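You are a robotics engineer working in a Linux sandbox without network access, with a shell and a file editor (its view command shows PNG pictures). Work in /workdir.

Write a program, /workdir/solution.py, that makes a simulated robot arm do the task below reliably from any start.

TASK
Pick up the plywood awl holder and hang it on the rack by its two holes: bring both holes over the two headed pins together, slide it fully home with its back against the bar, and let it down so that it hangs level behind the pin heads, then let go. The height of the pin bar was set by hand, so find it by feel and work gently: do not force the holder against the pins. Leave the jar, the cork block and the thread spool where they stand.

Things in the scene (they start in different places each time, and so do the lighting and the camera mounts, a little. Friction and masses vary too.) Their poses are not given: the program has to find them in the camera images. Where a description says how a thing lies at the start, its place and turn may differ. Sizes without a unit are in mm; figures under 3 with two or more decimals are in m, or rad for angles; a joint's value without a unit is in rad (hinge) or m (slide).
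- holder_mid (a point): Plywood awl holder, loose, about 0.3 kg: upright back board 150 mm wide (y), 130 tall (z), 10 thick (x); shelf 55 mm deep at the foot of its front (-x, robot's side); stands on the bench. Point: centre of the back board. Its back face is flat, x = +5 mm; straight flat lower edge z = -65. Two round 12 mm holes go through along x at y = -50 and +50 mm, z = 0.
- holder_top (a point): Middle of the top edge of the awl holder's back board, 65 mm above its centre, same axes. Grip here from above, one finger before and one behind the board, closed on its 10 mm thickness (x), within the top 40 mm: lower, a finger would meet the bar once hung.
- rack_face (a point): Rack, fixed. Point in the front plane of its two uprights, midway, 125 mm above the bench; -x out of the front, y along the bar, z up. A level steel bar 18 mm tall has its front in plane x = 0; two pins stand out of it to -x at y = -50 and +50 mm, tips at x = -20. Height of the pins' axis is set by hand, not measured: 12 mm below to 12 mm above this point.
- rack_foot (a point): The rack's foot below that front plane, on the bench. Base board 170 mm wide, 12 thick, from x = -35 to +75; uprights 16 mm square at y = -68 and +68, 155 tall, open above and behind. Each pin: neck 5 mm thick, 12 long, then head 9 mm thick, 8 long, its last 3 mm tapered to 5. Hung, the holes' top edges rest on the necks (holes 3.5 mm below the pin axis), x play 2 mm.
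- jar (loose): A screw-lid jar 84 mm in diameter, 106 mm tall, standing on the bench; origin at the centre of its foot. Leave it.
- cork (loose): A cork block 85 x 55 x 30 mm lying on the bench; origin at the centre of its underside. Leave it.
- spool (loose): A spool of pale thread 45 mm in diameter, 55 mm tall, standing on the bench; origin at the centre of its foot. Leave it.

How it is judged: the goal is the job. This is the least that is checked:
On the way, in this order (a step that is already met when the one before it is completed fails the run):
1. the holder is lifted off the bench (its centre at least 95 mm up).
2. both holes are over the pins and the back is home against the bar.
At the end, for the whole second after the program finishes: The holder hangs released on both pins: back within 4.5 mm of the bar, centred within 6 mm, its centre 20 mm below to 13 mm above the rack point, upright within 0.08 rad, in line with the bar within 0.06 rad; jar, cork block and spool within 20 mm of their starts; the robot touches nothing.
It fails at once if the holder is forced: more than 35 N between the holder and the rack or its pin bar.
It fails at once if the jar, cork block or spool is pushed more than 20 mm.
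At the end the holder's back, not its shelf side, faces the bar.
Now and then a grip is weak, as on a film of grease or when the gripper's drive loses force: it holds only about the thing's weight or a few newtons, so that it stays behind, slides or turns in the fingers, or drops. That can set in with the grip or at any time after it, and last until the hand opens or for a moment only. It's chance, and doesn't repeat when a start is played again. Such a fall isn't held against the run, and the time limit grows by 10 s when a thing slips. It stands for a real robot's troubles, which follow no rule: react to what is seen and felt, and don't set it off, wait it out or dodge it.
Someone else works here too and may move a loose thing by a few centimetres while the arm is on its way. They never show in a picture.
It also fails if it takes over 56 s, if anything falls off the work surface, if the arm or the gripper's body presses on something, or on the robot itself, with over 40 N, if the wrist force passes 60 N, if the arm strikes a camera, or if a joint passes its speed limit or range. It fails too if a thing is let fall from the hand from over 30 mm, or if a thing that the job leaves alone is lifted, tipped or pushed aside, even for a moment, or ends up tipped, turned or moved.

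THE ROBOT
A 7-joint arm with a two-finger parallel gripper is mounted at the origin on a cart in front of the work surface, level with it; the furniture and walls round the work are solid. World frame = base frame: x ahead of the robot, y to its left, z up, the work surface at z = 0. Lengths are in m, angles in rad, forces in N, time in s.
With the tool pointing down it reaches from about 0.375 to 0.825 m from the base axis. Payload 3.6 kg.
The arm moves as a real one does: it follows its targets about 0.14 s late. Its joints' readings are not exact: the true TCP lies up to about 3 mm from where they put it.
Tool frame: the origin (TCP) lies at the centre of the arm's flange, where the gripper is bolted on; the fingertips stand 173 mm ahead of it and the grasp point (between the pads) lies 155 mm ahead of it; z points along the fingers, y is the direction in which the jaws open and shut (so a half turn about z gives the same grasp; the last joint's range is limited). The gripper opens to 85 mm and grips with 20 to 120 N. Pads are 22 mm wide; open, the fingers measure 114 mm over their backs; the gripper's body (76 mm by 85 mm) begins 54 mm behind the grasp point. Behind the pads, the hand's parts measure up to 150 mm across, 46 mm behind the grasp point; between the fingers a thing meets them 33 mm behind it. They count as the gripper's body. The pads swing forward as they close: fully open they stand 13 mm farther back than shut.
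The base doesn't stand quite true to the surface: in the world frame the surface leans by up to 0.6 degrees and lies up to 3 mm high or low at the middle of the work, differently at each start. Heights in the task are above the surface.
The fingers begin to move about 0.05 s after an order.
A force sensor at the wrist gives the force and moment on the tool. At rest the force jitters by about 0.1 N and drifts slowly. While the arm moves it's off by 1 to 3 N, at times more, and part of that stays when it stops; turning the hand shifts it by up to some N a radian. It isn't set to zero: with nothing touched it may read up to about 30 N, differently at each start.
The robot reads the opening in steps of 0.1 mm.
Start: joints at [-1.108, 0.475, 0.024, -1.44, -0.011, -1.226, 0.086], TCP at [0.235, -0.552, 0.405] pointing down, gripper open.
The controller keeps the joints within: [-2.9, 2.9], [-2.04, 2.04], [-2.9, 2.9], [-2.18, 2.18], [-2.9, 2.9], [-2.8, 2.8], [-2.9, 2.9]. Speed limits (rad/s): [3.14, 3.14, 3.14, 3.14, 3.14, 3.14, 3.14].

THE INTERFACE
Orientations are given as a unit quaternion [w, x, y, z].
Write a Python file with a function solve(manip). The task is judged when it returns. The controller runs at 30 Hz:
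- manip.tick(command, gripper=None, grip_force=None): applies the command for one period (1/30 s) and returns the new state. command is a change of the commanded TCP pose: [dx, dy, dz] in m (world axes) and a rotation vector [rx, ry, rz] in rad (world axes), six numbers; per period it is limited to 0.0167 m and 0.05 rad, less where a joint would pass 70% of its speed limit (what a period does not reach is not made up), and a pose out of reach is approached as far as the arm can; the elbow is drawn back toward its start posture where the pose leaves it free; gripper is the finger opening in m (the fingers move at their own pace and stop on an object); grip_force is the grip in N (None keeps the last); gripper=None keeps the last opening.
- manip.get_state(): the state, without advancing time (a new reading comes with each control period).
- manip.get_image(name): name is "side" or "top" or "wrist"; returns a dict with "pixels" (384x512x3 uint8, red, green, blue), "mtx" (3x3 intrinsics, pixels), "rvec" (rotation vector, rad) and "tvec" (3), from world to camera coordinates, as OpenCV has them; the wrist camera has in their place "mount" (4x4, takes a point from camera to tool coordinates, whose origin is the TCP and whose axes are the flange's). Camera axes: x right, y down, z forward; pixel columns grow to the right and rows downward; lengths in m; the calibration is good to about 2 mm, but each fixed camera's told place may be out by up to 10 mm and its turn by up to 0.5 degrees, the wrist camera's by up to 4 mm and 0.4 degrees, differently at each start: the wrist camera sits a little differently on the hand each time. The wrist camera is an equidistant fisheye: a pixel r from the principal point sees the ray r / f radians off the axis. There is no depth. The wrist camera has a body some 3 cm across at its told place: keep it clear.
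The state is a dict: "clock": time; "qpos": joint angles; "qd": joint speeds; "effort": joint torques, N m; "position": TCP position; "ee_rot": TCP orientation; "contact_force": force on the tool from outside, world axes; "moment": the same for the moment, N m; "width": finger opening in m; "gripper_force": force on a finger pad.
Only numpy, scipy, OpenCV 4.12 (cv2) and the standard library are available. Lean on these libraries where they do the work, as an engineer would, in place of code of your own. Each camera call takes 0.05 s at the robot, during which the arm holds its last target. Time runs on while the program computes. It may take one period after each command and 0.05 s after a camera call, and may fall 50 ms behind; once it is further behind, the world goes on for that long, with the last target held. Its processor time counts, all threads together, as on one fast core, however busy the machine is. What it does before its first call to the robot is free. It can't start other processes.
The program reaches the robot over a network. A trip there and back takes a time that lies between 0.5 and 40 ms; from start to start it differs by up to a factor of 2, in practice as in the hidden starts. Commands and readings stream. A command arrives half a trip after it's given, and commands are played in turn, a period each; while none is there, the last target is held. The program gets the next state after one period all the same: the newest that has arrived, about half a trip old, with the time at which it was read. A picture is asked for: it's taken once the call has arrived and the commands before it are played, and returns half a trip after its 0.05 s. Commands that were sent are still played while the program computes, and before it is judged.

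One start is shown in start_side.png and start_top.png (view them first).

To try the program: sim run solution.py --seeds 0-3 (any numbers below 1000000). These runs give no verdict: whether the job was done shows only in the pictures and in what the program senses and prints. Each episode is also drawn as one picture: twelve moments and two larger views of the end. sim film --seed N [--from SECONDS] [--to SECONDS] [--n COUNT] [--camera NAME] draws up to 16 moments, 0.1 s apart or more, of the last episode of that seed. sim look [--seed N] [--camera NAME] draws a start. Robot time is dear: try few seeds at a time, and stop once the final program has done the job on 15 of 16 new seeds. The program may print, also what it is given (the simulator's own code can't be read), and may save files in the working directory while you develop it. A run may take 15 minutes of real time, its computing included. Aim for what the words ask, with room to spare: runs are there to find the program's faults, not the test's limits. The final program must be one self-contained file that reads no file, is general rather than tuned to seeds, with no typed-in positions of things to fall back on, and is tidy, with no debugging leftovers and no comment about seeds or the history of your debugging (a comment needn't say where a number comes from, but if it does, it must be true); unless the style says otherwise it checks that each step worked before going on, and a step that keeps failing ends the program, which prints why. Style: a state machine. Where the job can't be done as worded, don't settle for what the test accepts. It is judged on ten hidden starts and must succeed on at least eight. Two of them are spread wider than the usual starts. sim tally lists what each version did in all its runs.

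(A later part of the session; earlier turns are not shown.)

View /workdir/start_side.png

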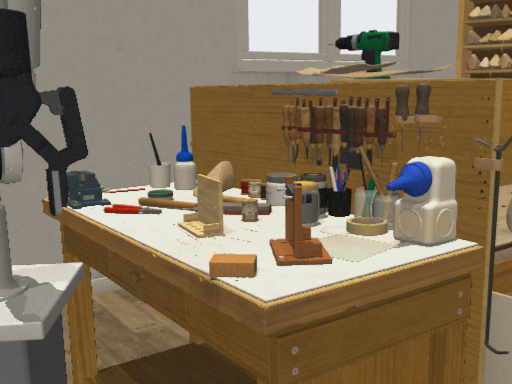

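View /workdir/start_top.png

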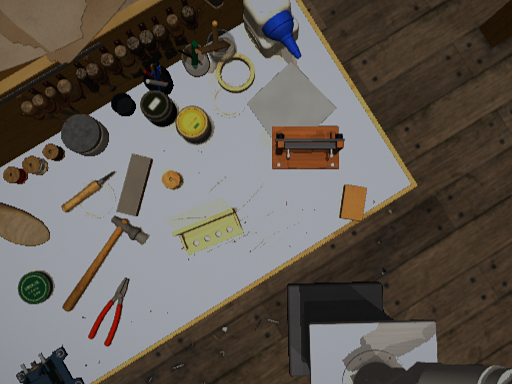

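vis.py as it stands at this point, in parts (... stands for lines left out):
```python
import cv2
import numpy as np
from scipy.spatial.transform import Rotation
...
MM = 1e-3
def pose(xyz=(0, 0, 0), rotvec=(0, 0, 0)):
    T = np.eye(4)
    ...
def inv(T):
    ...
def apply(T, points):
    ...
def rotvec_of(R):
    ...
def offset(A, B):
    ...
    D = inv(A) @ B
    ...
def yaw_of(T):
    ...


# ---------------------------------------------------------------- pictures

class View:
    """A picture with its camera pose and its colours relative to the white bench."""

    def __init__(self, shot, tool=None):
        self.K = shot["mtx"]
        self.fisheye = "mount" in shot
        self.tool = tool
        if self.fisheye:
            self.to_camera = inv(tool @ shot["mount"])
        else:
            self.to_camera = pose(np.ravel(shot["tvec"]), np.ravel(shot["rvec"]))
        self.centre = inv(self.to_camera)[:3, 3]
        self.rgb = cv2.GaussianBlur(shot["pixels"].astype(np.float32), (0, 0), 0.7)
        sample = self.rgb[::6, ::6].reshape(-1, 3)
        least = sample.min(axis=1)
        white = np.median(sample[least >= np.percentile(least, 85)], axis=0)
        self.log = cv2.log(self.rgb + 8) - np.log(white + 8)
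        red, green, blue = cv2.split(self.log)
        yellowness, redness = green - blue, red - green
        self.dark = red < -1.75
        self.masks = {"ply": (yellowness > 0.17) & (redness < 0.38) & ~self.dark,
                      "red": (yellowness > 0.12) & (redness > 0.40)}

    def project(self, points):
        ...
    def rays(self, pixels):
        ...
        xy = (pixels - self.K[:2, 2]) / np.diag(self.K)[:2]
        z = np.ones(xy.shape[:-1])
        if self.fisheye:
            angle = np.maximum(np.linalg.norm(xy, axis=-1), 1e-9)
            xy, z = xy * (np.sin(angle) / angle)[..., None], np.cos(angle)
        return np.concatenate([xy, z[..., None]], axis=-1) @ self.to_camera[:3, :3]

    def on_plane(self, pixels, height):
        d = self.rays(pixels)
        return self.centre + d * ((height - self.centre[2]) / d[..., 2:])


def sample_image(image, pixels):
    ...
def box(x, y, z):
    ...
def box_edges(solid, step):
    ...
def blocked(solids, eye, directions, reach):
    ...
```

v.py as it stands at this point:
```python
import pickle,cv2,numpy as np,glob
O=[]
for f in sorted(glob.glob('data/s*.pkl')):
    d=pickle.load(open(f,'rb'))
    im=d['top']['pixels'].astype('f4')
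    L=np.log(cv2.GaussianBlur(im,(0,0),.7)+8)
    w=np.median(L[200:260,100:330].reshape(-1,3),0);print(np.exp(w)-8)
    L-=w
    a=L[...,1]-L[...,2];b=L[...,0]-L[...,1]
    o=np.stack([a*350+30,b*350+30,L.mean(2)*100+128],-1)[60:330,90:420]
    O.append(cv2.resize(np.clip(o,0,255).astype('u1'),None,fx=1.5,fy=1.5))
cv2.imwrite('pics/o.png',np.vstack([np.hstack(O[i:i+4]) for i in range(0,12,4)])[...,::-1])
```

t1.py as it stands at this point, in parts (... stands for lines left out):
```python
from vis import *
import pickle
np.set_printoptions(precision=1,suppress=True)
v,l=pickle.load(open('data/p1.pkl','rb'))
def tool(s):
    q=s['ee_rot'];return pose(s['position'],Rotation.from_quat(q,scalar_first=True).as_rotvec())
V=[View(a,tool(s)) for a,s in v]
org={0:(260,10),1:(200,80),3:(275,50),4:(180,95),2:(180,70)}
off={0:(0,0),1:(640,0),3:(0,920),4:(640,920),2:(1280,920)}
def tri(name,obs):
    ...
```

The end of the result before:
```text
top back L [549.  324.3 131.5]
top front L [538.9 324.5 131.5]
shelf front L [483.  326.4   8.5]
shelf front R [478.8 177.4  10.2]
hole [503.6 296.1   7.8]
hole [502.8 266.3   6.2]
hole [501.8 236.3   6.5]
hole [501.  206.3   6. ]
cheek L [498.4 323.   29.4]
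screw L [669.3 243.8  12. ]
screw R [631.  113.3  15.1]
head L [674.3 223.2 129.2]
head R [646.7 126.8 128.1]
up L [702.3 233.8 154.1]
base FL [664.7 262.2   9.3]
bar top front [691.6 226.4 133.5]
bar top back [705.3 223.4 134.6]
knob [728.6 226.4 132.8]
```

```bash
cd /workdir; python3 - <<'E'
s=open('vis.py').read()
s=s.replace('''    def __init__(self, shot, tool=None):''','''    def __init__(self, shot, tool=None, opening=0.0):''')
s=s.replace('''        self.tool = tool
''','''        self.tool, self.opening = tool, opening
''')
s=s.replace('''    def on_plane(''','''    def in_sight(self, points):
        """Whether world points are inside the picture and not behind the hand."""
        pixels = self.project(points)
        seen = ((pixels > 4) & (pixels < np.array(self.rgb.shape[1::-1]) - 5)).all(axis=1)
        if self.fisheye:
            from_world = inv(self.tool)
            eye = apply(from_world, self.centre)
            seen &= ~blocked(hand_solids(self.opening), eye, apply(from_world, points) - eye, 1.0)
        return seen

    def on_plane(''')
s+='''

def hand_solids(opening):
    """Generous boxes round the gripper, in the tool frame."""
    half = opening / 2 / MM
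    solids = [box((-42, 42), (-48, 48), (0, 100))]
    for s in (-1, 1):
        solids.append(box((-15, 15), (s * (half - 0.3 * half / 5 ), s * (half + 20)), (100, 176 - half / 4)))
        solids.append(box((-24, 24), (s * (half / 2 + 5), s * (half + 45)), (60, 140 - half / 4)))
    return solids


class Shape:
    """A rigid thing made of boxes, for matching against pictures."""

    def __init__(self, colour, outlined, others):
        self.colour = colour
        self.solids = np.array(outlined + others)
        self.edges = np.concatenate([box_edges(s, 5 * MM) for s in outlined])
        self.hulls = [box_edges(s, 40 * MM)[:, 0] for s in outlined]

    def curves(self, eye):
        """Edge points that are not on a box: positions, directions, weights."""
        raise NotImplementedError

    def solids_at(self, lift):
        return self.solids

    def lifted(self, points):
        return np.zeros(len(points), bool)

    def visible_edges(self, eye, lift):
        """Edge points seen from `eye`: positions, directions, weights, share of the lift."""
        p, along, n1, n2 = self.edges.transpose(1, 0, 2)
        solids = self.solids_at(lift)
        cp, calong, weight, moves = self.curves(eye - [0, 0, lift])
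        to_eye = (eye - p) / np.linalg.norm(eye - p, axis=1, keepdims=True)
        f1, f2 = (n1 * to_eye).sum(axis=1), (n2 * to_eye).sum(axis=1)
        keep = np.maximum(f1, f2) > 0
        for n in (n1, n2):
            beside = (p + 0.5 * MM * n - 0.1 * MM * (n1 + n2 - n))[:, None]
            keep &= ~((beside > solids[:, 0]) & (beside < solids[:, 1])).all(axis=2).any(axis=1)
        moves = np.r_[np.zeros(keep.sum()), moves]
        p = np.r_[p[keep], cp] + np.outer(moves, [0, 0, lift])
        along, weight = np.r_[along[keep], calong], np.r_[np.ones(keep.sum()), weight]
        free = ~blocked(solids + np.array([[1], [-1]]) * 0.01 * MM, eye, p - eye, 0.999)
        return p[free], along[free], weight[free], moves[free]


class Holder(Shape):
    """Frame: centre of the back board."""

    def __init__(self):
        super().__init__("ply",
                         [box((-5, 5), (-75, 75), (-65, 65)), box((-60, -5), (-75, 75), (-65, -57))],
                         [box((-46, -5), (s * 67, s * 75.5), (-57, -34)) for s in (-1, 1)])
        a = np.linspace(0, 2 * np.pi, 8, endpoint=False)
        self.ring = np.c_[np.cos(a), np.sin(a), 0 * a]
        self.holes = np.array([[-40, y, -57] for y in (-45, -15, 15, 45)]) * MM

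    def curves(self, eye):
        p = (self.holes[:, None] + 7 * MM * self.ring).reshape(-1, 3)
        along = np.tile(np.cross([0, 0, 1], self.ring), (4, 1))
        return p, along, np.full(len(p), 0.7), np.zeros(len(p))


class Rack(Shape):
    """Frame: the rack's foot.  The bar and its pins stand `lift` above their middle setting."""

    def __init__(self):
        uprights = [box((0, 16), (s * 60, s * 76), (12, 155)) for s in (-1, 1)]
        braces = [box((16, 58), (s * 62, s * 74), (12, 44)) for s in (-1, 1)]
        bar = [box((0, 14), (-60, 60), (116, 134)), box((16, 22), (-80, 80), (108, 142))]
        knobs = [box((22, 36), (s * 57, s * 79), (114, 136)) for s in (-1, 1)]
        super().__init__("red", [box((-35, 75), (-85, 85), (0, 12))] + uprights, braces + bar + knobs)

    def solids_at(self, lift):
        solids = self.solids.copy()
        solids[-4:, :, 2] += lift
        return solids

    def curves(self, eye):
        rows = []
        for y in (-PIN_Y, PIN_Y):
            axis = np.array([0, y, PIN_Z])
            side = np.cross([1, 0, 0], axis - eye)
            side /= np.linalg.norm(side)
            for x, radius in ((-3, 2.5), (-5, 2.5), (-7, 2.5), (-9, 2.5), (-14, 4.5), (-15.5, 4.5)):
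                rows += [np.r_[axis + [x * MM, 0, 0] + s * radius * MM * side, 1, 0, 0, 2]
                         for s in (-1, 1)]
        bar_z = PIN_Z + 9 * MM if eye[0] > 0 else PIN_Z - 9 * MM
        for y in np.linspace(-42, 42, 18) * MM:
            rows.append([0, y, bar_z, 0, 1, 0, 1])
        rows = np.array(rows)
        return rows[:, :3], rows[:, 3:6], rows[:, 6], np.ones(len(rows))


PIN_Y, PIN_Z = 0.05, 0.125
HOLDER, RACK = Holder(), Rack()


# ---------------------------------------------------------------- matching

class Silhouette:
    """Scores how well a shape at some pose covers the pixels of its colour."""

    def __init__(self, view, shape):
        self.view, self.shape = view, shape
        self.vote = np.where(view.masks[shape.colour], 1, -1).astype(np.float32)
        self.vote[view.dark] = 0

    def measure(self, T):
        """Sum of the pixels' votes (+1 its colour, -1 another) and the pixels covered."""
        hulls = [self.view.project(apply(T, h)) for h in self.shape.hulls]
        every = np.concatenate(hulls)
        lo = np.maximum(every.min(axis=0), 0).astype(int)
        vote = self.vote[lo[1]:max(0, int(every[:, 1].max()) + 2), lo[0]:max(0, int(every[:, 0].max()) + 2)]
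        if vote.size == 0:
            return -1.0, 1
        cover = np.zeros(vote.shape, np.uint8)
        for h in hulls:
            cv2.fillConvexPoly(cover, cv2.convexHull(((h - lo) * 8).astype(np.int32)), 1, shift=3)
        count = cv2.countNonZero(cover)
        return cv2.mean(vote, cover)[0] * count, max(count, 1)

    def climb(self, T, axes, step, least):
        """Pattern search along the rows of `axes` (twists in the shape's frame, per m of step)."""
        best = self.measure(T)[0]
        for _ in range(40):
            start = best
            for axis in axes:
                for sign in (step, -step):
                    trial = T @ pose(sign * axis[:3], sign * axis[3:])
                    score = self.measure(trial)[0]
                    if score > best:
                        T, best = trial, score
                        break
            if best == start:
                step /= 2
                if step < least:
                    break
        return T, best


ON_BENCH = np.array([[1, 0, 0, 0, 0, 0], [0, 1, 0, 0, 0, 0], [0, 0, 0, 0, 0, 12.0]])


def edge_offsets(view, pixels, normals, window):
    """Distance along each normal to the likeliest edge within the window, and its strength."""
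    s = np.arange(-window - 1.5, window + 1.6, 0.5)
    line = pixels[:, None] + s[:, None] * normals[:, None]
    log, rgb = sample_image(view.log, line), sample_image(view.rgb, line)
    jump = log[:, 4:] - log[:, :-4]
    shade = jump.mean(axis=2)
    contrast = np.linalg.norm(jump - shade[..., None], axis=2) + 0.15 * np.abs(shade)
    slope = np.linalg.norm(rgb[:, 3:-1] - rgb[:, 1:-3], axis=2)
    left, mid, right = slope[:, :-2], slope[:, 1:-1], slope[:, 2:]
    s = s[3:-3]
    merit = contrast[:, 1:-1] * ((mid >= left) & (mid > right))
    best = (np.minimum(merit, 0.3) * np.exp(-0.5 * (s / window) ** 2)).argmax(axis=1)
    i = np.arange(len(pixels)), best
    shift = 0.25 * (left[i] - right[i]) / np.minimum(left[i] - 2 * mid[i] + right[i], -1e-6)
    return s[best] + shift, merit[i]


class Fit:
    """Pose of a shape from its edges in one or more views.

    `sigma` says how far it may lie from `prior`, along and about its own axes."""

    def __init__(self, views, shape, prior, sigma, start=None, lift=0.0, windows=(6, 4, 2.5, 1.5, 1.5)):
        x = np.r_[offset(prior, prior if start is None else start), lift]
        stiffness = np.diag(1 / np.r_[sigma, 0.012] ** 2)
        for window in windows:
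            rows = [self.observe(view, shape, prior, x, window) for view in views]
            J, miss, weight = (np.concatenate(part) for part in zip(*rows))
            step = np.zeros(7)
            for spread in np.geomspace(window / 2, max(0.4, window / 6), 5):
                w = weight / (1 + ((miss - J @ step) / spread) ** 2) ** 2 / 0.7 ** 2
                information = (J.T * w) @ J + stiffness
                step = np.linalg.solve(information, (J.T * w) @ miss - stiffness @ x)
            x = x + step
        self.pose = prior @ pose(x[:3], x[3:6])
        self.lift = x[6]
        self.support = np.sum((np.abs(miss - J @ step) < 0.9) & (weight > 0)) / max(len(miss), 40)
        self.sd = np.sqrt(np.diag(np.linalg.inv(information)))
        self.rms = np.median(np.abs(miss - J @ step))

    @staticmethod
    def observe(view, shape, prior, x, window):
        """Jacobian, distance to the edge found (pixels) and weight of each visible edge point."""
        T = prior @ pose(x[:3], x[3:6])
        p, along, weight, moves = shape.visible_edges(apply(inv(T), view.centre), x[6])
        pixels = view.project(apply(T, p))
        tangent = view.project(apply(T, p + MM * along)) - pixels
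        length = np.linalg.norm(tangent, axis=1)
        keep = view.in_sight(apply(T, p)) & (length > 0.2 * np.percentile(length, 75))
        if not keep.any():
            return np.zeros((1, 7)), np.zeros(1), np.zeros(1)
        p, moves, weight, pixels = p[keep], moves[keep], weight[keep], pixels[keep]
        normals = tangent[keep, ::-1] * [1, -1] / length[keep, None]
        miss, strength = edge_offsets(view, pixels, normals, window)
        J = np.empty((len(p), 7))
        for k, d in enumerate(np.eye(7) * 1e-5):
            moved = apply(prior @ pose(x[:3] + d[:3], x[3:6] + d[3:6]), p + np.outer(moves, [0, 0, d[6]]))
            J[:, k] = ((view.project(moved) - pixels) * normals).sum(axis=1) / 1e-5
        return J, miss, weight * (strength > 0.04)


def find_from_above(view, shape, height, length):
    """Candidates for an upright shape in the top view, best first: (share of votes, pose)."""
    matcher = Silhouette(view, shape)
    mask = cv2.morphologyEx(view.masks[shape.colour].astype(np.uint8), cv2.MORPH_OPEN, np.ones((3, 3)))
    found = []
    for contour in cv2.findContours(mask, cv2.RETR_LIST, cv2.CHAIN_APPROX_NONE)[0]:
        pass
'''
s=s[:s.index('def find_from_above')]
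s+='''def find_from_above(view, shape, height):
    """The pose at which the shape, standing within the arm's reach, best explains the top view."""
    cell = 5 * MM
    xs, ys = np.arange(0.2, 0.95, cell), np.arange(-0.8, 0.8, cell)
    grid = np.stack(np.meshgrid(xs, ys, [0.01], indexing="ij"), axis=-1)[:, :, 0]
    plan = sample_image(view.masks[shape.colour].astype(np.float32), view.project(grid))
    footprint = shape.solids[:2, :, :2].reshape(-1, 2)
    half, middle = np.ptp(footprint, axis=0) / 2, (footprint.min(axis=0) + footprint.max(axis=0)) / 2
    in_reach = np.abs(np.linalg.norm(grid[..., :2], axis=2) - 0.6) < 0.3
    span = np.stack(np.meshgrid(*[np.arange(-26, 27) * cell] * 2, indexing="ij"), axis=-1)
    peaks = []
    for yaw in np.arange(-np.pi / 2, np.pi / 2, np.pi / 15):
        beyond = (np.abs(span @ pose(rotvec=(0, 0, yaw))[:2, :2]) - half).max(axis=2)
        inside, rim = beyond < 0, (beyond > 6 * MM) & (beyond < 24 * MM)
        match = cv2.filter2D(plan, -1, inside / inside.sum() - rim / rim.sum()) * in_reach
        at = np.unravel_index(match.argmax(), match.shape)
        peaks.append((match[at], *grid[at][:2], yaw))
    quality, x, y, yaw = max(peaks)
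    matcher = Silhouette(view, shape)
    start = pose((x, y, height), (0, 0, yaw)) @ pose((*-middle, 0))
    return matcher.climb(start, ON_BENCH, 8 * MM, 2 * MM)[0], quality
'''
open('vis.py','w').write(s)
E
cat > dbg.py <<'E'
import numpy as np,cv2
def draw(m,view,items,k=2,crop=None):
    im=cv2.resize(((view.rgb/255)**.75*255).astype('u1'),None,fx=k,fy=k,interpolation=cv2.INTER_CUBIC)
    for shape,T,lift in items:
        p=shape.visible_edges(m.apply(m.inv(T),view.centre),lift)[0];P=m.apply(T,p)
        for (u,v),s in zip(view.project(P),view.in_sight(P)):
            cv2.circle(im,(int((u+.5)*k*8-4),int((v+.5)*k*8-4)),10,(0,255,0) if s else (255,0,255),-1,cv2.LINE_AA,3)
    if crop: im=im[crop[1]*k:crop[3]*k,crop[0]*k:crop[2]*k]
    return im
def sheet(I,n,f='pics/o.png'):
    I=I+[I[0]*0]*(-len(I)%n)
    cv2.imwrite(f,np.vstack([np.hstack(I[i:i+n]) for i in range(0,len(I),n)])[...,::-1])
E
cat > t2.py <<'E'
from vis import *
import vis,dbg,pickle,glob,time
np.set_printoptions(precision=2,suppress=True,linewidth=200)
I=[]
def d(T): return np.r_[T[:3,3]*1e3,rotvec_of(T)*1e3]
for f in sorted(glob.glob('data/s*.pkl')):
    t=time.process_time()
    V=View(pickle.load(open(f,'rb'))['top'])
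    H,qh=find_from_above(V,HOLDER,.065);R,qr=find_from_above(V,RACK,0)
    print(d(H),'%.2f'%qh,d(R),'%.2f'%qr,time.process_time()-t)
    if 's00' in f: H0,R0=H,R
    I.append(dbg.draw(vis,V,[(HOLDER,H,0),(RACK,R,0)],2,(150,70,390,310)))
dbg.sheet(I,4)
v,l=pickle.load(open('data/p1.pkl','rb'))
def tool(s):
    q=s['ee_rot'];return pose(s['position'],Rotation.from_quat(q,scalar_first=True).as_rotvec())
I=[]
for a,s in v:
    V=View(a,tool(s),s['width']);it=[]
    for sh,T in((HOLDER,H0),(RACK,R0)):
        t=time.process_time()
        T,_=Silhouette(V,sh).climb(T,ON_BENCH,.008,.001);t1=time.process_time()
        f=Fit([V],sh,T,[.01,.01,.005,.01,.01,.05]);it.append((sh,f.pose,f.lift))
        print(sh.colour,d(T),d(f.pose),'%.1f %.2f %.2f'%(f.lift*1e3,f.support,f.rms),f.sd*1e3,'%.3f %.3f'%(t1-t,time.process_time()-t1))
    I.append(dbg.draw(vis,V,it,2))
dbg.sheet(I,2,'pics/o2.png')
E
python3 t2.py
```

View /workdir/pics/o.png

View /workdir/pics/o2.png

```text
[544.39 252.96  65.     0.     0.   -32.72] 0.89 [ 679.08  171.8     0.      0.      0.   -314.16] 0.60 0.1904634690000001
[350.47 365.11  65.     0.     0.   427.6 ] 0.88 [ 690.98  146.18    0.      0.      0.   -314.16] 0.64 0.11375334799999992
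[437.35 207.87  65.     0.     0.   104.72] 0.90 [629.08 148.2    0.     0.     0.   314.16] 0.66 0.11015477299999987
[480.24 290.24  65.     0.     0.   -56.72] 0.91 [607.11 137.93   0.     0.     0.     8.72] 0.56 0.11076144500000007
[470.36 402.67  65.     0.     0.   104.72] 0.92 [ 544.84  230.13    0.      0.      0.   -266.16] 0.68 0.11136842600000008
[395.87 272.63  65.     0.     0.   523.6 ] 0.83 [ 608.38  244.28    0.      0.      0.   -128.72] 0.71 0.10947040400000008
[ 520.14  207.93   65.      0.      0.   -571.6 ] 0.90 [665.11 182.09   0.     0.     0.    -8.72] 0.59 0.10883272299999991
[ 507.88  245.06   65.      0.      0.   -242.16] 0.91 [ 605.91  241.01    0.      0.      0.   -200.72] 0.68 0.10897597400000003
[ 414.33  266.82   65.      0.      0.   -128.72] 0.92 [629.33 126.73   0.     0.     0.   152.72] 0.69 0.10757437300000006
[ 492.76  333.59   65.      0.      0.   -200.72] 0.92 [620.   134.91   0.     0.     0.   176.72] 0.68 0.11153263600000018
[413.91 305.23  65.     0.     0.   176.72] 0.86 [ 645.98  101.18    0.      0.      0.   -266.16] 0.61 0.10173965800000007
[ 491.04  240.69   65.      0.      0.   -685.04] 0.93 [ 630.35  148.17    0.      0.      0.   -314.16] 0.60 0.10390450000000007
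ply [538.3  250.16  65.     0.     0.   -20.72] [539.09 249.49  66.48   4.2    7.49 -29.8 ] 0.0 0.84 0.16 [ 0.22  0.2   0.78  3.97  1.42  2.22 12.  ] 0.004 0.010
red [ 676.27  169.59    0.      0.      0.   -290.16] [ 674.43  171.67   -2.61    5.     11.8  -283.85] 4.1 0.72 0.41 [0.19 0.22 0.61 2.08 1.77 1.9  0.73] 0.006 0.015
ply [538.23 248.16  65.     0.     0.   -20.72] [539.72 248.7   66.44   1.84  -0.62 -27.11] 0.0 0.97 0.13 [ 0.25  0.15  0.47  3.51  2.41  3.1  12.  ] 0.004 0.011
red [ 675.97  168.7     0.      0.      0.   -266.16] [ 674.37  170.96   -2.24    1.67    9.02 -282.57] 7.8 0.94 0.20 [0.13 0.18 0.56 1.77 1.67 1.94 2.45] 0.005 0.014
ply [541.26 249.06  65.     0.     0.   -20.72] [540.69 249.79  66.98   3.14   7.12 -29.96] 0.0 0.87 0.09 [ 0.1   0.26  1.75  3.93  2.98  2.11 12.  ] 0.004 0.009
red [ 680.67  169.3     0.      0.      0.   -266.16] [ 676.93  171.53   -0.82   -2.97   -0.14 -286.17] 4.6 0.73 0.40 [0.85 0.22 2.21 2.82 7.12 3.97 0.8 ] 0.005 0.014
ply [542.3  250.03  65.     0.     0.   -32.72] [540.8  250.57  65.9    3.47  10.62 -30.6 ] 0.0 0.81 0.26 [ 0.32  0.14  0.96  3.74  3.8   2.67 12.  ] 0.004 0.010
red [ 681.32  168.99    0.      0.      0.   -290.16] [ 683.47  171.1    -8.99    4.19   10.77 -285.  ] 5.8 0.76 0.21 [1.82 0.29 2.25 3.99 8.14 4.8  1.58] 0.005 0.013
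ply [542.23 248.03  65.     0.     0.   -32.72] [541.97 249.37  67.12  -2.4    6.54 -30.06] 0.0 0.82 0.20 [ 0.13  0.21  1.5   3.08  3.25  2.82 12.  ] 0.004 0.009
red [ 682.61  166.48    0.      0.      0.   -278.16] [ 678.86  170.08   -3.86  -17.04    1.62 -288.78] 0.0 0.70 0.45 [ 0.72  0.2   1.19  2.23  5.43  4.33 12.  ] 0.005 0.014
ply [540.26 249.09  65.     0.     0.   -32.72] [540.6  248.86  66.52   1.4    7.19 -30.11] 0.0 0.80 0.16 [ 0.17  0.2   0.62  4.11  1.43  2.07 12.  ] 0.003 0.009
red [ 678.3   168.9     0.      0.      0.   -278.16] [ 675.93  170.68    1.81   -5.2     1.58 -286.04] 3.7 0.81 0.31 [0.36 0.19 2.08 2.22 4.19 3.09 0.92] 0.006 0.014
```

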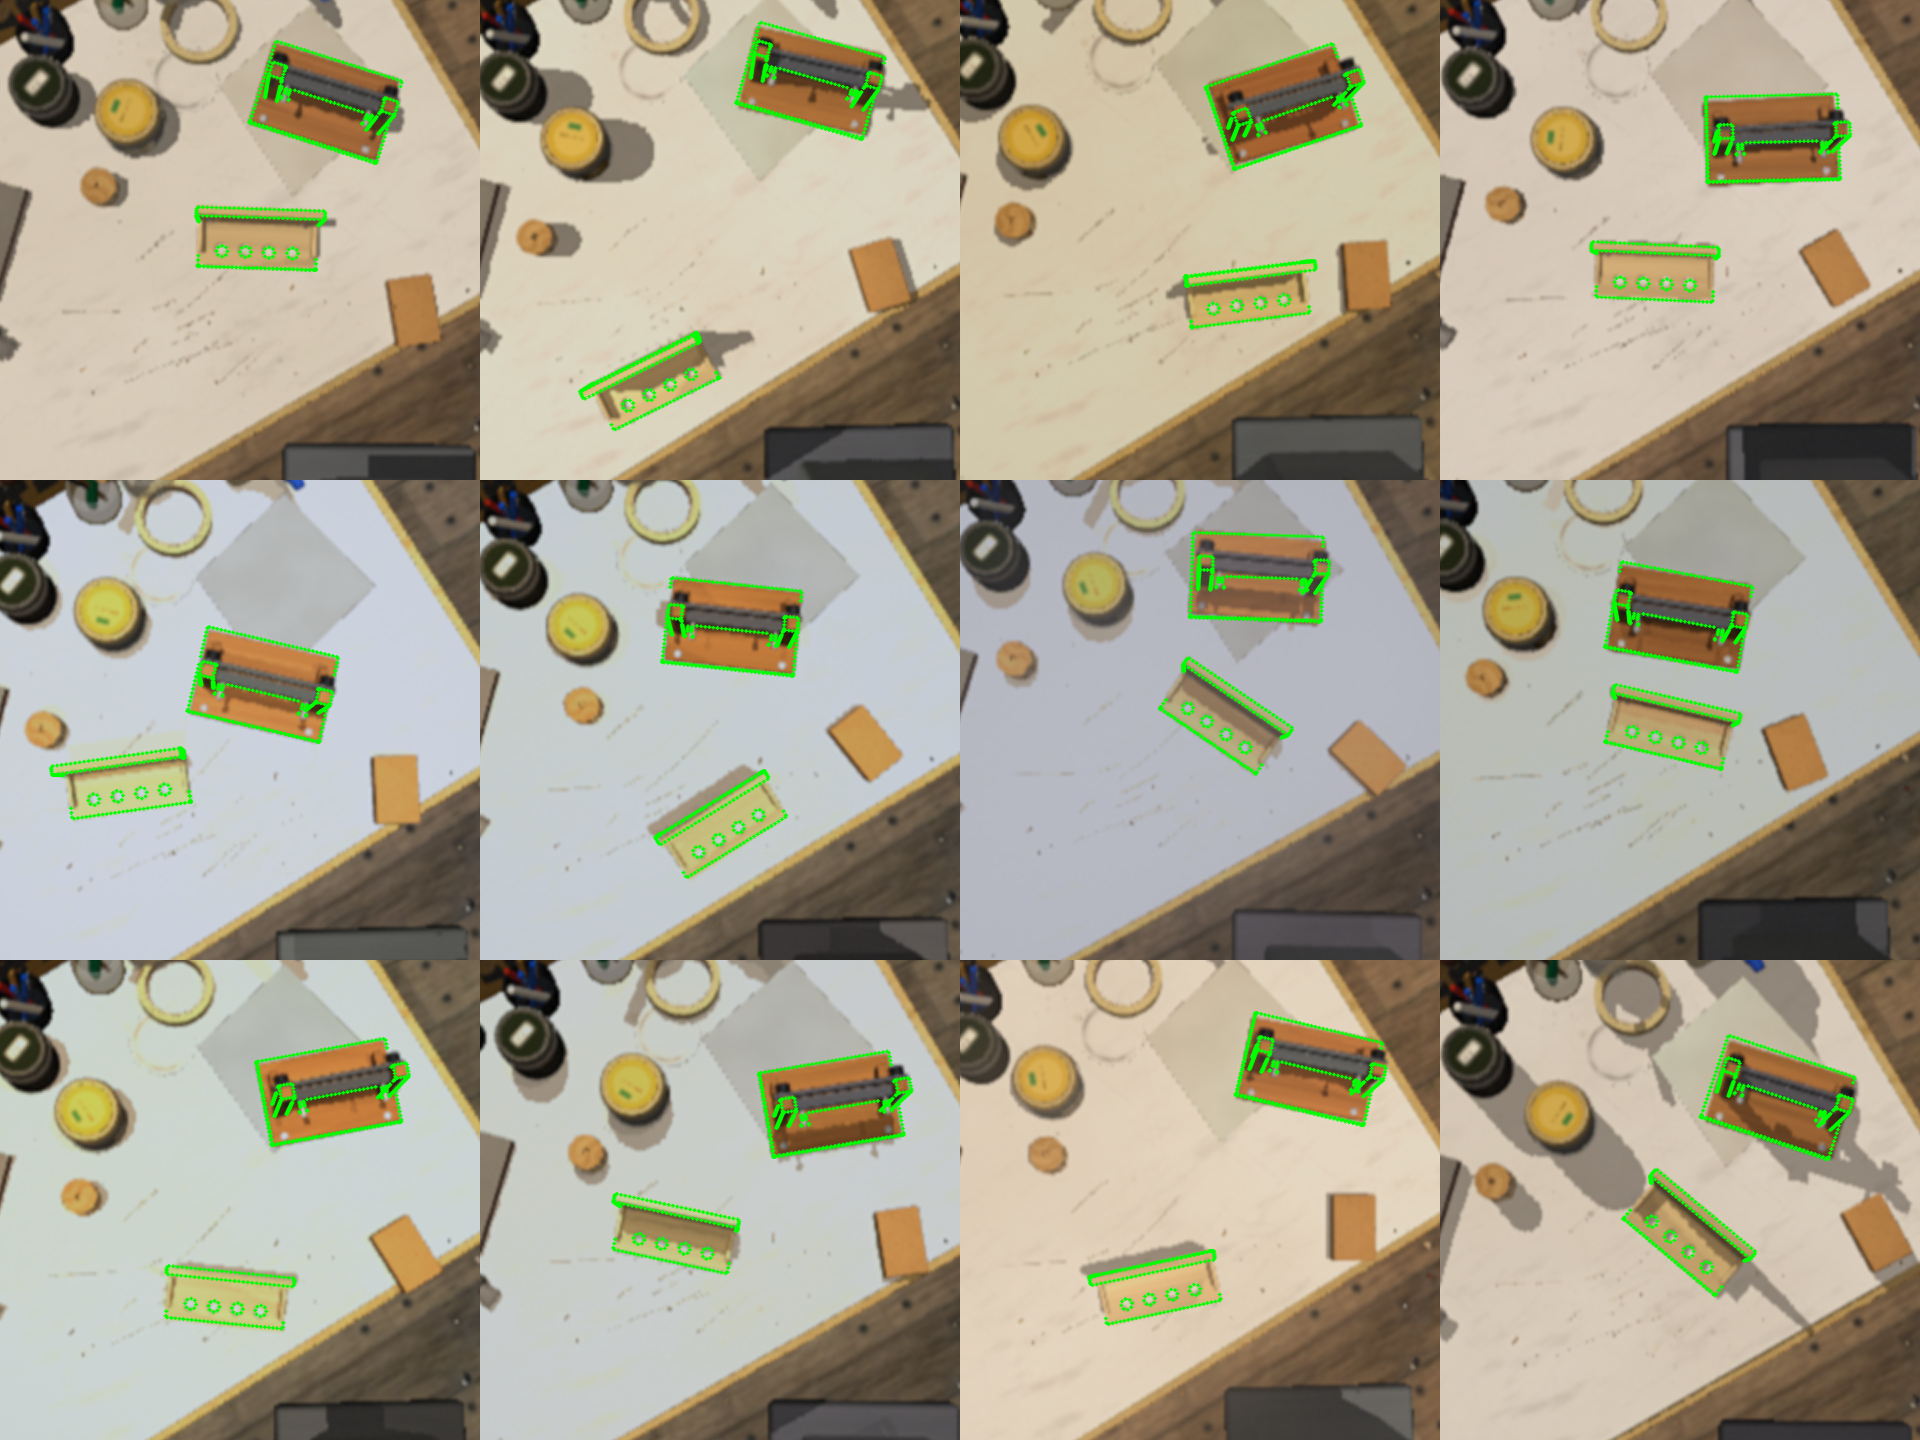

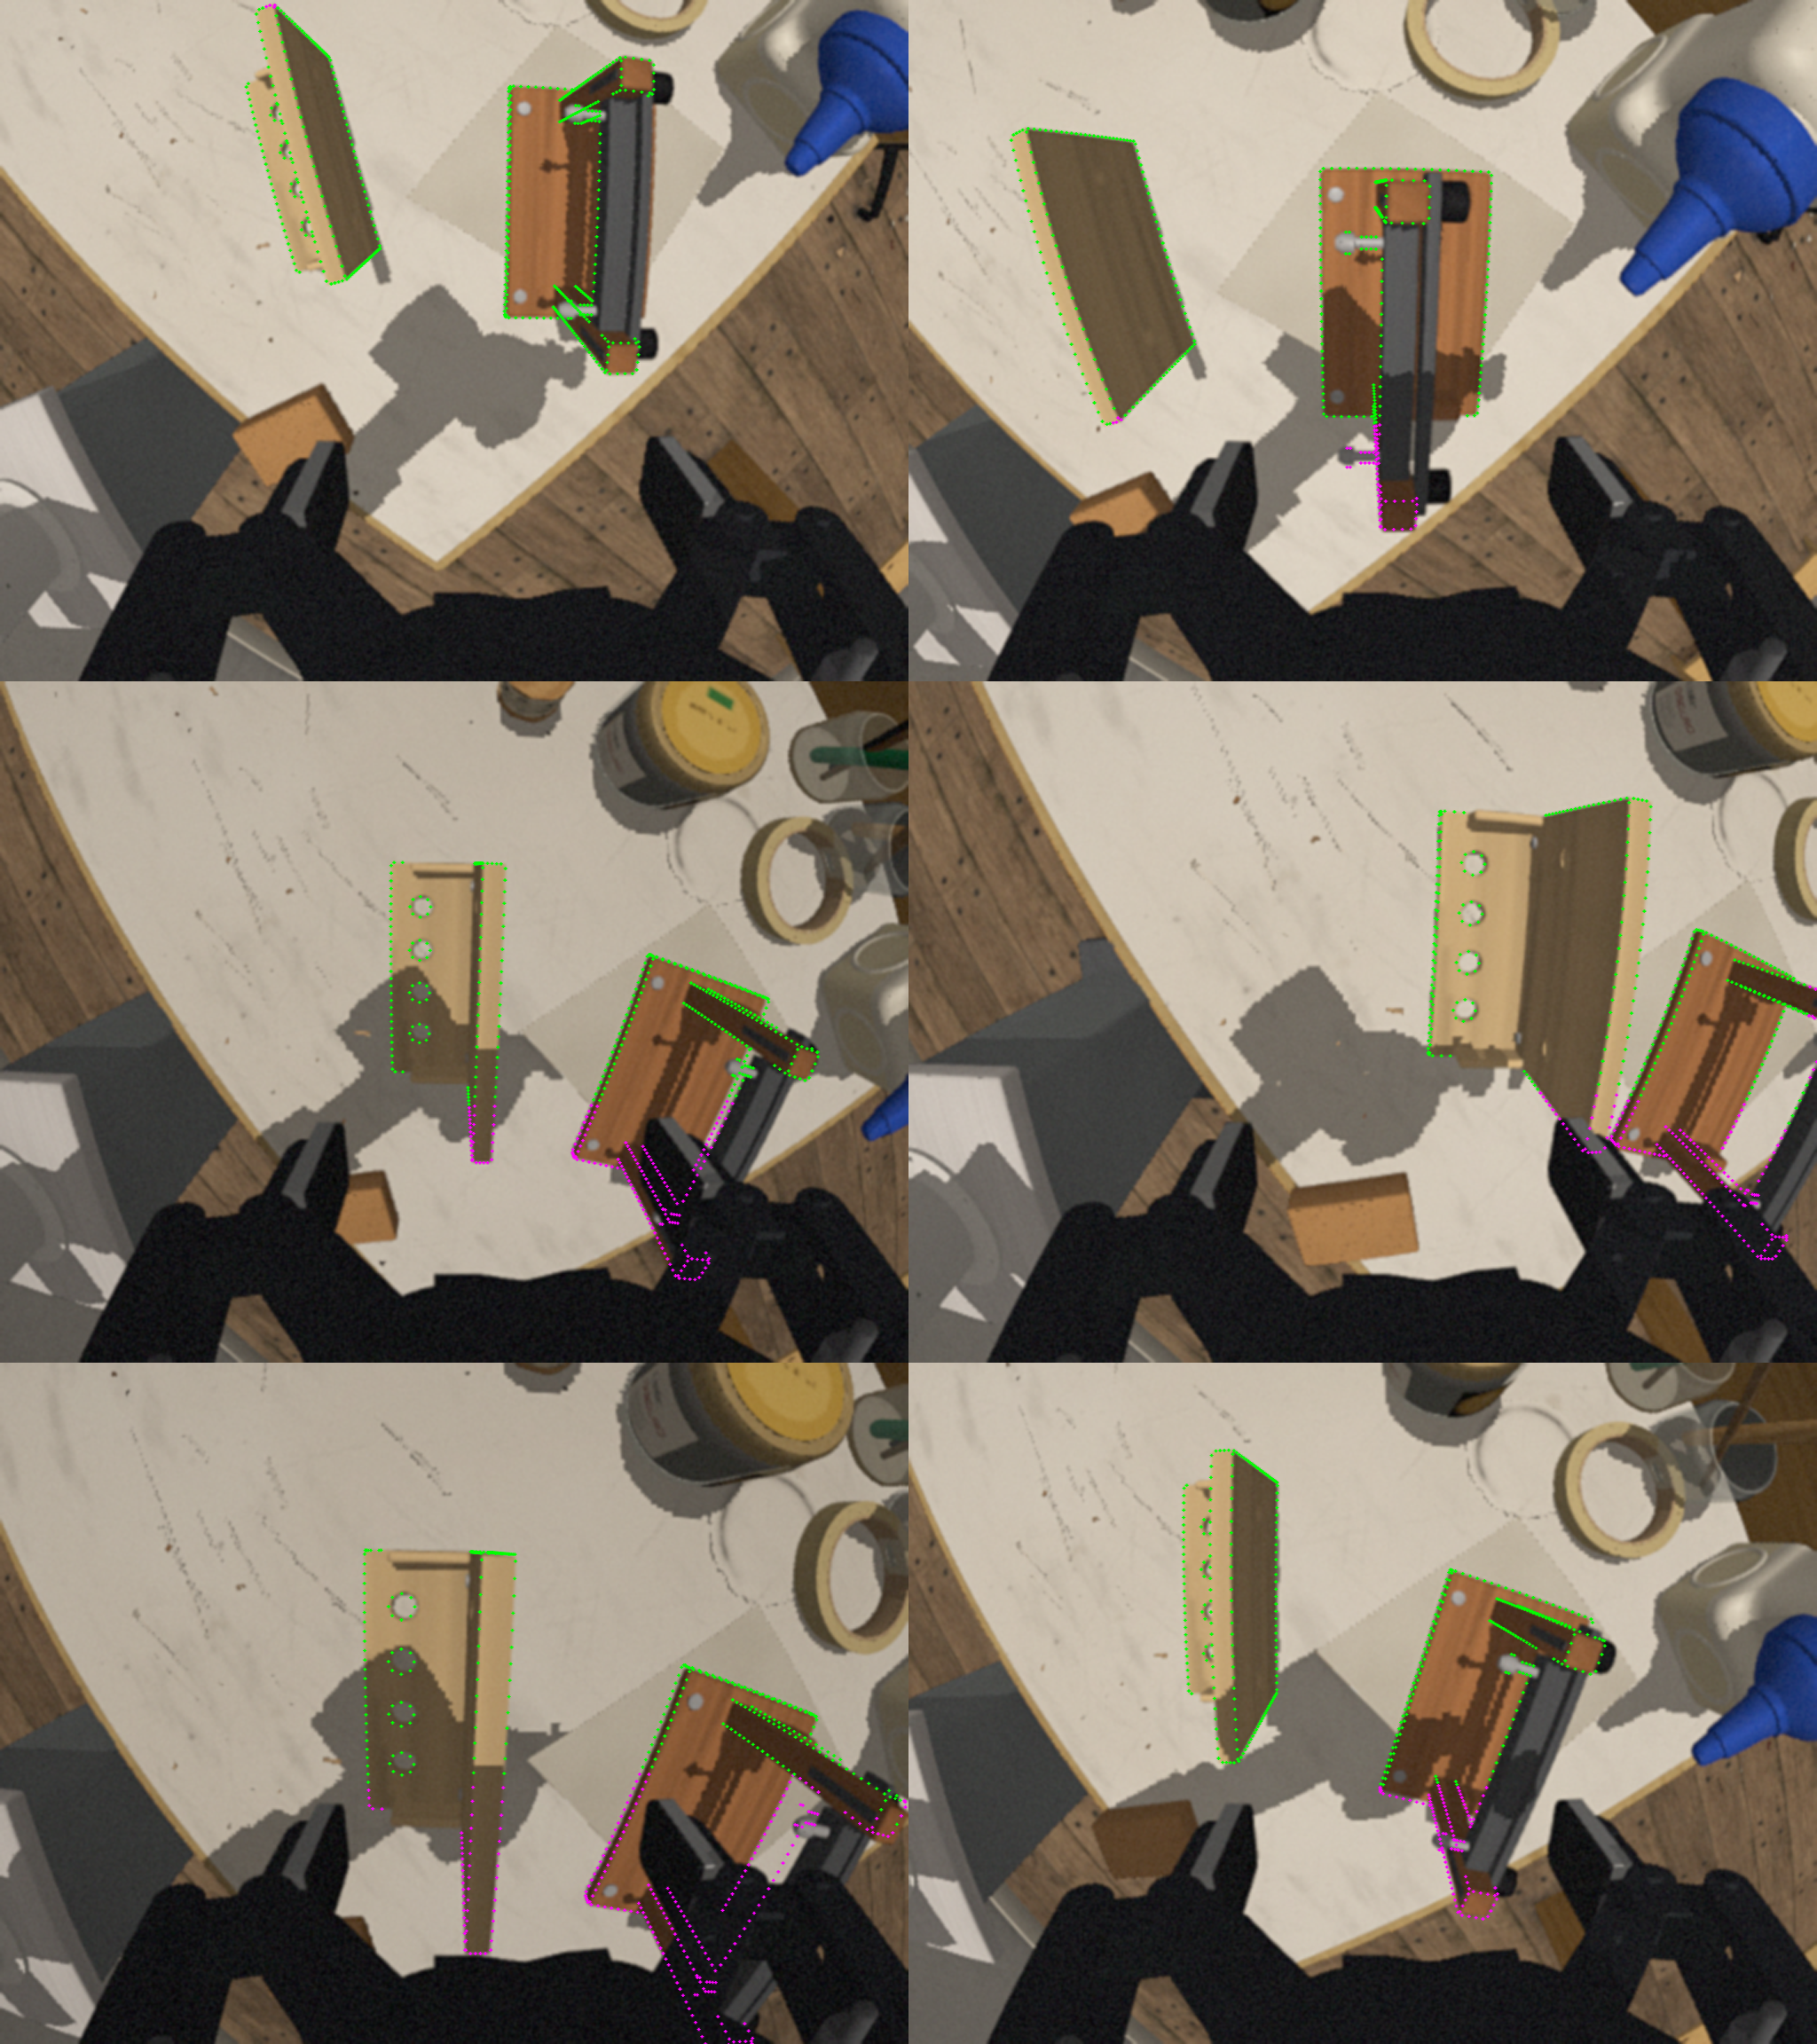

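```bash
cd /workdir; python3 - <<'E'
s=open('vis.py').read()
a=s.index('def hand_solids');b=s.index('class Shape')
s=s[:a]+'''def hand_solids(opening):
    """Boxes round the gripper's body, fingers and links, in the tool frame."""
    half = opening / 2 / MM
    solids = [box((-39, 39), (-48, 48), (0, 73))]
    for s in (-1, 1):
        solids.append(box((-14, 14), (s * (half - 2), s * (half + 16)), (100, 176 - half / 4)))
        solids.append(box((-22, 22), (s * (half / 2 + 8), s * (half + 45)), (60, 132 - half / 4)))
    return solids


'''+s[b:]
s=s.replace('''        self.solids = np.array(outlined + others)''','''        self.solids = np.array(outlined + others)''')
s=s.replace('''    def lifted(self, points):
        return np.zeros(len(points), bool)

''','')
s=s.replace('''        self.tool, self.opening = tool, opening
''','''        self.tool = tool
        self.occluders = [(tool, hand_solids(opening))] if self.fisheye else []
''')
s=s.replace('''        if self.fisheye:
            from_world = inv(self.tool)
            eye = apply(from_world, self.centre)
            seen &= ~blocked(hand_solids(self.opening), eye, apply(from_world, points) - eye, 1.0)
''','''        for frame, solids in self.occluders:
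            eye = apply(inv(frame), self.centre)
            seen &= ~blocked(solids, eye, apply(inv(frame), points) - eye, 1.0)
''')
open('vis.py','w').write(s)
E
cat > ctl.py <<'E'


# ---------------------------------------------------------------- the arm

PERIOD = 1 / 30


class Arm:
    """Cartesian moves on top of the robot's incremental command."""

    def __init__(self, manip):
        self.manip = manip
        self.state = manip.get_state()
        self.target = self.tool
        self.recent = deque([self.state], maxlen=5)
        self.tare()

    @property
    def tool(self):
        rotation = Rotation.from_quat(np.roll(self.state["ee_rot"], -1))
        return pose(self.state["position"], rotation.as_rotvec())

    @property
    def force(self):
        return self.state["contact_force"] - self.zero_force

    @property
    def moment(self):
        return self.state["moment"] - self.zero_moment

    def tare(self):
        self.zero_force = np.mean([s["contact_force"] for s in self.recent], axis=0)
        self.zero_moment = np.mean([s["moment"] for s in self.recent], axis=0)

    def step(self, target=None, **gripper):
        """One control period towards `target`."""
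        target = self.target if target is None else target
        command = np.r_[target[:3, 3] - self.target[:3, 3], rotvec_of(target @ inv(self.target))]
        self.target = target
        self.state = self.manip.tick(command, **gripper)
        self.recent.append(self.state)

    def wait(self, seconds):
        for _ in range(round(seconds / PERIOD)):
            self.step()

    def move(self, goal, speed=0.3, ramp=0.4, stop=None):
        """Straight move with smooth ends.  Returns False if `stop()` cut it short."""
        start = self.target
        shift = goal[:3, 3] - start[:3, 3]
        turn = unwound_yaw(goal) - unwound_yaw(start)
        tilt = rotvec_of(pose(rotvec=(0, 0, -turn)) @ goal @ inv(start))
        cruise = max(np.linalg.norm(shift) / speed, np.hypot(turn, np.linalg.norm(tilt)) / 1.35, PERIOD)
        rate = np.convolve(np.ones(int(np.ceil(cruise / PERIOD))), np.hanning(round(ramp / PERIOD) + 2)[1:-1])
        for share in np.cumsum(rate) / rate.sum():
            T = pose(rotvec=(0, 0, share * turn)) @ pose(rotvec=share * tilt) @ start
            T[:3, 3] = start[:3, 3] + share * shift
            self.step(T)
            if stop and stop():
                return False
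        return True

    def settle(self, within=0.4 * MM, patience=1.2):
        """Wait until the hand has kept within a small distance for five readings."""
        self.wait(0.2)
        for _ in range(round(patience / PERIOD)):
            if np.ptp([s["position"] for s in self.recent], axis=0).max() < within:
                return
            self.step()

    def resync(self):
        """At rest in free air: take the measured pose as the one commanded."""
        self.target = self.tool

    def set_gripper(self, opening, force=None):
        """Move the fingers and wait until they have stopped."""
        self.step(gripper=opening, grip_force=force)
        self.wait(0.2)
        for _ in range(45):
            if np.ptp([s["width"] for s in self.recent]) < 0.25 * MM:
                return
            self.step()

    def look(self, camera="wrist"):
        shot = self.manip.get_image(camera)
        self.state = self.manip.get_state()
        return View(shot, self.tool, self.state["width"])


def unwound_yaw(T):
    """Heading of a downward tool, counted so that the last joint stays inside its range."""
    azimuth = np.arctan2(T[1, 3], T[0, 3])
    return azimuth + (yaw_of(T) - azimuth + np.pi) % (2 * np.pi) - np.pi


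def upright(T):
    return pose(T[:3, 3], (0, 0, yaw_of(T)))


def at_height(T, z):
    T = T.copy()
    T[2, 3] = z
    return T


# ---------------------------------------------------------------- the job

GRIP_DEPTH = 0.033
GRASP = pose((0, 0, 0.065 - GRIP_DEPTH + 0.173), np.pi * np.array([1, 1, 0]) / np.sqrt(2))
GRIP_FORCE = 80
OPEN = 0.05
TRAVEL_Z = 0.40


def fmt(T):
    return np.round(np.r_[T[:3, 3], rotvec_of(T)] * 1e3, 1)


class Job:
    def __init__(self, manip):
        self.arm = Arm(manip)

    def say(self, *text):
        print("%5.1f s" % self.arm.state["clock"], *text)

    def run(self):
        state = self.survey
        while state:
            state = state()

    def survey(self):
        view = self.arm.look("top")
        self.holder, q1 = find_from_above(view, HOLDER, 0.065)
        self.rack, q2 = find_from_above(view, RACK, 0.0)
        self.say(fmt(self.holder), fmt(self.rack), q1, q2)
        return self.locate_rack

    def locate_rack(self):
        arm = self.arm
        goal = at_height(upright(self.rack) @ pose((-0.012, -0.01, 0)) @ GRASP, 0.385)
        arm.move(goal, 0.45)
        arm.settle()
        view = arm.look()
        arm.resync()
        T, _ = Silhouette(view, RACK).climb(self.rack, ON_BENCH, 8 * MM, MM)
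        fit = Fit([view], RACK, T, [.01, .01, .005, .008, .008, .05])
        self.rack, self.lift = fit.pose, fit.lift
        self.say("rack", fmt(self.rack), fit.lift, fit.support, fit.sd * 1e3)
        return self.locate_holder

    def see_holder(self):
        view = self.arm.look()
        T, _ = Silhouette(view, HOLDER).climb(upright(self.holder), ON_BENCH, 16 * MM, MM)
        fit = Fit([view], HOLDER, T, [.01, .01, .005, .008, .008, .05])
        self.holder = fit.pose
        self.say("holder", fmt(self.holder), fit.support)

    def locate_holder(self):
        arm = self.arm
        arm.step(gripper=OPEN)
        arm.move(at_height(upright(self.holder) @ GRASP, 0.37))
        arm.settle(1 * MM)
        self.see_holder()
        arm.move(upright(self.holder) @ pose((0, 0, 0.045)) @ GRASP)
        arm.settle(1 * MM)
        self.see_holder()
        arm.move(upright(self.holder) @ GRASP, 0.12)
        arm.settle()
        self.see_holder()
        arm.set_gripper(0.0, GRIP_FORCE)
        self.in_hand = inv(GRASP)
        self.see_in_hand()
        arm.tare()
        arm.move(pose((0, 0, 0.02)) @ arm.target, 0.1, 0.3)
        arm.settle()
        self.say("weight", arm.force, arm.moment)
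        self.see_in_hand()
        return self.carry

    def see_in_hand(self):
        view = self.arm.look()
        fit = Fit([view], HOLDER, view.tool @ self.in_hand, [.004, .004, .004, .01, .008, .008])
        self.in_hand = inv(view.tool) @ fit.pose
        self.say("in hand", fmt(GRASP @ self.in_hand), "%.2f" % fit.support, (fit.sd * 1e3).round(1), self.arm.state["width"], self.arm.state["gripper_force"])
        return view

    def tool_for(self, back_x, y, hole_z):
        return self.rack @ pose((back_x - 0.005, y, hole_z)) @ inv(self.in_hand)

    def where(self):
        return offset(self.rack, self.arm.tool @ self.in_hand) + [0.005, 0, 0, 0, 0, 0]

    def carry(self):
        arm = self.arm
        over = self.tool_for(-0.007, 0, PIN_Z + 0.012 + 0.0045 + 0.065 + 0.01)
        arm.move(at_height(arm.target, over[2, 3] + 0.02), 0.3)
        arm.move(at_height(over @ pose((0, -0.03, 0)), over[2, 3]), 0.25)
        arm.settle(1 * MM)
        self.see_in_hand()
        guess = PIN_Z + self.lift + 0.0695
        arm.move(self.tool_for(-0.007, 0, guess + 0.02), 0.1)
        arm.move(self.tool_for(-0.007, 0, guess + 0.005), 0.05, 0.2)
        arm.settle()
        arm.tare()
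        arm.move(self.tool_for(-0.007, 0, guess - 0.01), 0.005, 0.1, lambda: arm.force[2] > 2.0)
        z = self.where()[2]
        self.say("touch", (z - guess) * 1e3, self.where() * 1e3, arm.force, arm.moment)
        arm.wait(0.3)
        self.say("after", self.where() * 1e3, arm.force, arm.moment)
        self.pin_z = z - 0.0695
        arm.move(self.tool_for(-0.007, 0, z + 0.004), 0.05, 0.15)
        arm.move(self.tool_for(-0.032, 0, z + 0.004), 0.1, 0.3)
        arm.move(self.tool_for(-0.030, 0, self.pin_z), 0.12)
        arm.settle()
        view = self.see_in_hand()
        view.occluders.append((view.tool @ self.in_hand, HOLDER.solids + np.array([[-1], [1]]) * 1.5 * MM))
        fit = Fit([view], RACK, self.rack, [.002, .002, .002, .002, .002, .003], lift=self.lift, windows=(3, 2, 1.5))
        self.say("rack again", offset(self.rack, fit.pose) * 1e3, fit.lift, fit.support, fit.sd * 1e3, self.where() * 1e3)
        arm.tare()
        arm.move(self.tool_for(0.004, 0, self.pin_z), 0.008, 0.1, lambda: np.linalg.norm(arm.force) > 5.0)
        self.say("in", self.where() * 1e3, arm.force, arm.moment)
        arm.wait(0.2)
        x = self.where()[0]
        self.say("in", self.where() * 1e3, arm.force, arm.moment)
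        if x < -0.004:
            arm.move(self.tool_for(-0.03, 0, self.pin_z), 0.03)
            return None
        arm.move(self.tool_for(x - 0.0005, 0, self.pin_z), 0.01, 0.1)
        arm.move(self.tool_for(x - 0.0005, 0, self.pin_z - 0.008), 0.005, 0.1, lambda: arm.force[2] > 3)
        self.say("down", self.where() * 1e3, self.pin_z, arm.force, arm.moment)
        arm.wait(0.2)
        arm.set_gripper(0.04)
        arm.move(pose((0, 0, 0.06)) @ arm.target, 0.15)
        arm.settle()
        arm.look()


def solve(manip):
    np.set_printoptions(precision=2, suppress=True, linewidth=200)
    Job(manip).run()
E
cat > devwrap.py <<'E'


_solve = solve
def solve(manip):
    import pickle, os, traceback
    class Rec:
        log = []; shots = []
        def tick(s, c, **k):
            st = manip.tick(c, **k); s.log.append((np.array(c), k, st)); return st
        def get_state(s): return manip.get_state()
        def get_image(s, n):
            im = manip.get_image(n); s.shots.append((n, im, manip.get_state())); return im
    r = Rec()
    try: _solve(r)
    except Exception: print(traceback.format_exc())
    tag = "%s_%d" % (TAG, abs(r.shots[0][1]["tvec"][0]) * 1e5)
    print("saved", tag)
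    pickle.dump((r.log, r.shots), open("/workdir/data/%s.pkl" % tag, "wb"))
E
cat > mk.sh <<'E'
(echo "from collections import deque"; cat vis.py ctl.py; echo "TAG='$1'"; cat devwrap.py) > dev.py
E
sh mk.sh a; sim run dev.py --seeds 0-1
```

```text
seed 0: ran (25.55 s, 0.12 s of it while the program computed)
  peaks (forces smoothed over 0.04 s; joint_speed as a share of its limit): {'wrist_N': 8.76, 'joint_speed': 0.26}
  printed:
      0.1 s [544.4 253.   65.    0.    0.  -32.7] [ 679.1  171.8    0.     0.     0.  -314.2] 0.88540244 0.60052043
      3.1 s rack [ 674.3  171.1   -2.3    6.6    9.2 -281.3] 0.004569224228555207 0.7767441860465116 [0.14 0.22 0.46 1.87 1.43 1.74 0.57]
      4.5 s holder [541.4 250.9  67.2  -0.5   5.8 -30.5] 0.8775510204081632
      5.7 s holder [542.  250.1  67.4  -2.6   5.8 -31.2] 0.7751937984496124
      7.1 s holder [542.2 250.2  67.5   0.8   5.5 -30.2] 0.7714285714285715
      7.7 s in hand [ 1.1 -0.2  0.6  1.3  6.9  0.9] 0.80 [ 0.1  0.1  1.   2.2  2.6  2.3 12. ] 0.00891 78.56556057929993
      8.7 s weight [ 0.76 -0.25 -5.19] [-0.06 -0.23  0.01]
      8.8 s in hand [ 1.2 -0.3  0.3  0.4  6.5  2. ] 0.77 [ 0.1  0.1  1.   2.   2.5  2.2 12. ] 0.00891 77.83853888511658
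     11.1 s in hand [ 1.2 -0.5 -0.1  1.   6.7  0.9] 0.76 [ 0.1  0.1  1.   2.   2.8  2.4 12. ] 0.00891 77.90545463562012
     13.9 s touch 1.89494665917464 [ -6.82   0.53 200.96   0.89  -0.76  -2.64] [-0.25  0.27  2.58] [-0.02  0.06 -0.02]
     14.2 s after [ -6.88   0.73 200.69   1.01  -1.03  -0.64] [-0.25  1.62  8.49] [ 0.04  0.14 -0.02]
     16.3 s in hand [ 1.2 -0.5 -0.3  1.9  7.3  2.4] 0.74 [ 0.1  0.1  1.1  2.   2.9  2.5 12. ] 0.00891 77.9197347164154
     16.3 s rack again [ 1.27  0.43 -0.99 -1.3   0.21 -0.41] 0.004934995720422816 0.8543689320388349 [0.34 0.15 0.86 1.25 1.82 2.52 0.97] [-29.49   0.07 131.49   1.88  -0.1    0.8 ]
     20.6 s in [  0.46   0.03 131.    -1.37   4.46  -0.35] [-5.82  0.47  1.39] [ 0.11  1.12 -0.  ]
     20.8 s in [  0.47   0.3  130.64  -1.82   6.65  -0.34] [-8.51  0.8   2.31] [ 0.17  1.7  -0.  ]
     22.4 s down [  0.37   0.51 127.88   1.38  -2.11  -0.77] 0.13146417088772985 [-0.69  0.39  3.55] [-0.11  0.18 -0.03]
    saved a_29404
seed 1: ran (24.85 s, 0.11 s of it while the program computed)
  peaks (forces smoothed over 0.04 s; joint_speed as a share of its limit): {'wrist_N': 9.21, 'joint_speed': 0.23}
  printed:
      0.1 s [437.3 207.9  65.    0.    0.  104.7] [629.1 148.2   0.    0.    0.  314.2] 0.900626 0.65496063
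      3.4 s rack [635.8 132.6  -5.   -1.3  16.3 277. ] 0.01014259108517956 0.8026315789473685 [0.16 0.23 0.51 1.87 1.55 1.8  0.62]
      4.9 s holder [442.  192.9  65.1  -2.4   9.5 112.4] 0.8733333333333333
      6.2 s holder [442.8 192.9  65.9  -5.    7.6 110.9] 0.8682170542635659
      7.6 s holder [442.8 193.2  65.3  -2.5   8.8 111.7] 0.8279569892473119
      8.2 s in hand [-2.9 -0.5 -0.2 -2.9  5.7  0.9] 0.83 [ 0.1  0.2  0.9  2.6  2.3  2.2 12. ] 0.00891 78.50308299064636
      9.1 s weight [-1.09 -0.3  -7.94] [-0.1  -0.14  0.01]
      9.2 s in hand [-2.7 -0.7 -1.  -5.3  4.4  1.8] 0.82 [ 0.1  0.2  1.   2.6  2.4  2.2 12. ] 0.00891 77.796950340271
     11.9 s in hand [-2.6 -0.6 -1.1 -4.8  2.9  1.3] 0.77 [ 0.1  0.2  1.   2.9  2.5  2.2 12. ] 0.00891 77.8949761390686
     14.6 s touch 0.6794800916083421 [ -6.16   0.47 205.32   0.66  -2.08  -0.05] [-0.68  0.3   2.34] [ 0.    0.07 -0.01]
     14.9 s after [ -6.17   0.49 205.15   0.46  -2.31   0.26] [-0.54  1.01  8.37] [ 0.1   0.1  -0.03]
     17.0 s in hand [-2.7 -0.7 -0.4 -6.6  2.3  1. ] 0.76 [ 0.1  0.2  1.1  2.8  2.5  2.2 12. ] 0.00891 77.93612837791443
     17.0 s rack again [ 0.48 -0.03 -0.62  0.17 -0.13 -0.26] 0.008531041357920864 0.6956521739130435 [0.39 0.17 1.13 1.4  1.95 2.55 1.1 ] [-29.08   0.27 136.72  -1.14  -3.11  -0.24]
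     21.1 s in [ -0.42   0.34 135.66   0.57   3.38  -1.31] [-5.35 -1.27  2.08] [-0.23  1.05  0.01]
     21.3 s in [ -0.39   0.28 135.34   0.71   5.97  -1.25] [-8.68 -2.05  3.51] [-0.39  1.8   0.  ]
     21.7 s down [ -0.41   0.27 135.14   0.69   6.01  -1.25] 0.1358220711767879 [-7.58 -2.02  3.37] [-0.38  1.55  0.  ]
    saved a_29046
seed 0 drawn, picture: /workdir/pics/film_15_0.png
seed 1 drawn, picture: /workdir/pics/film_15_1.png
2 run
```

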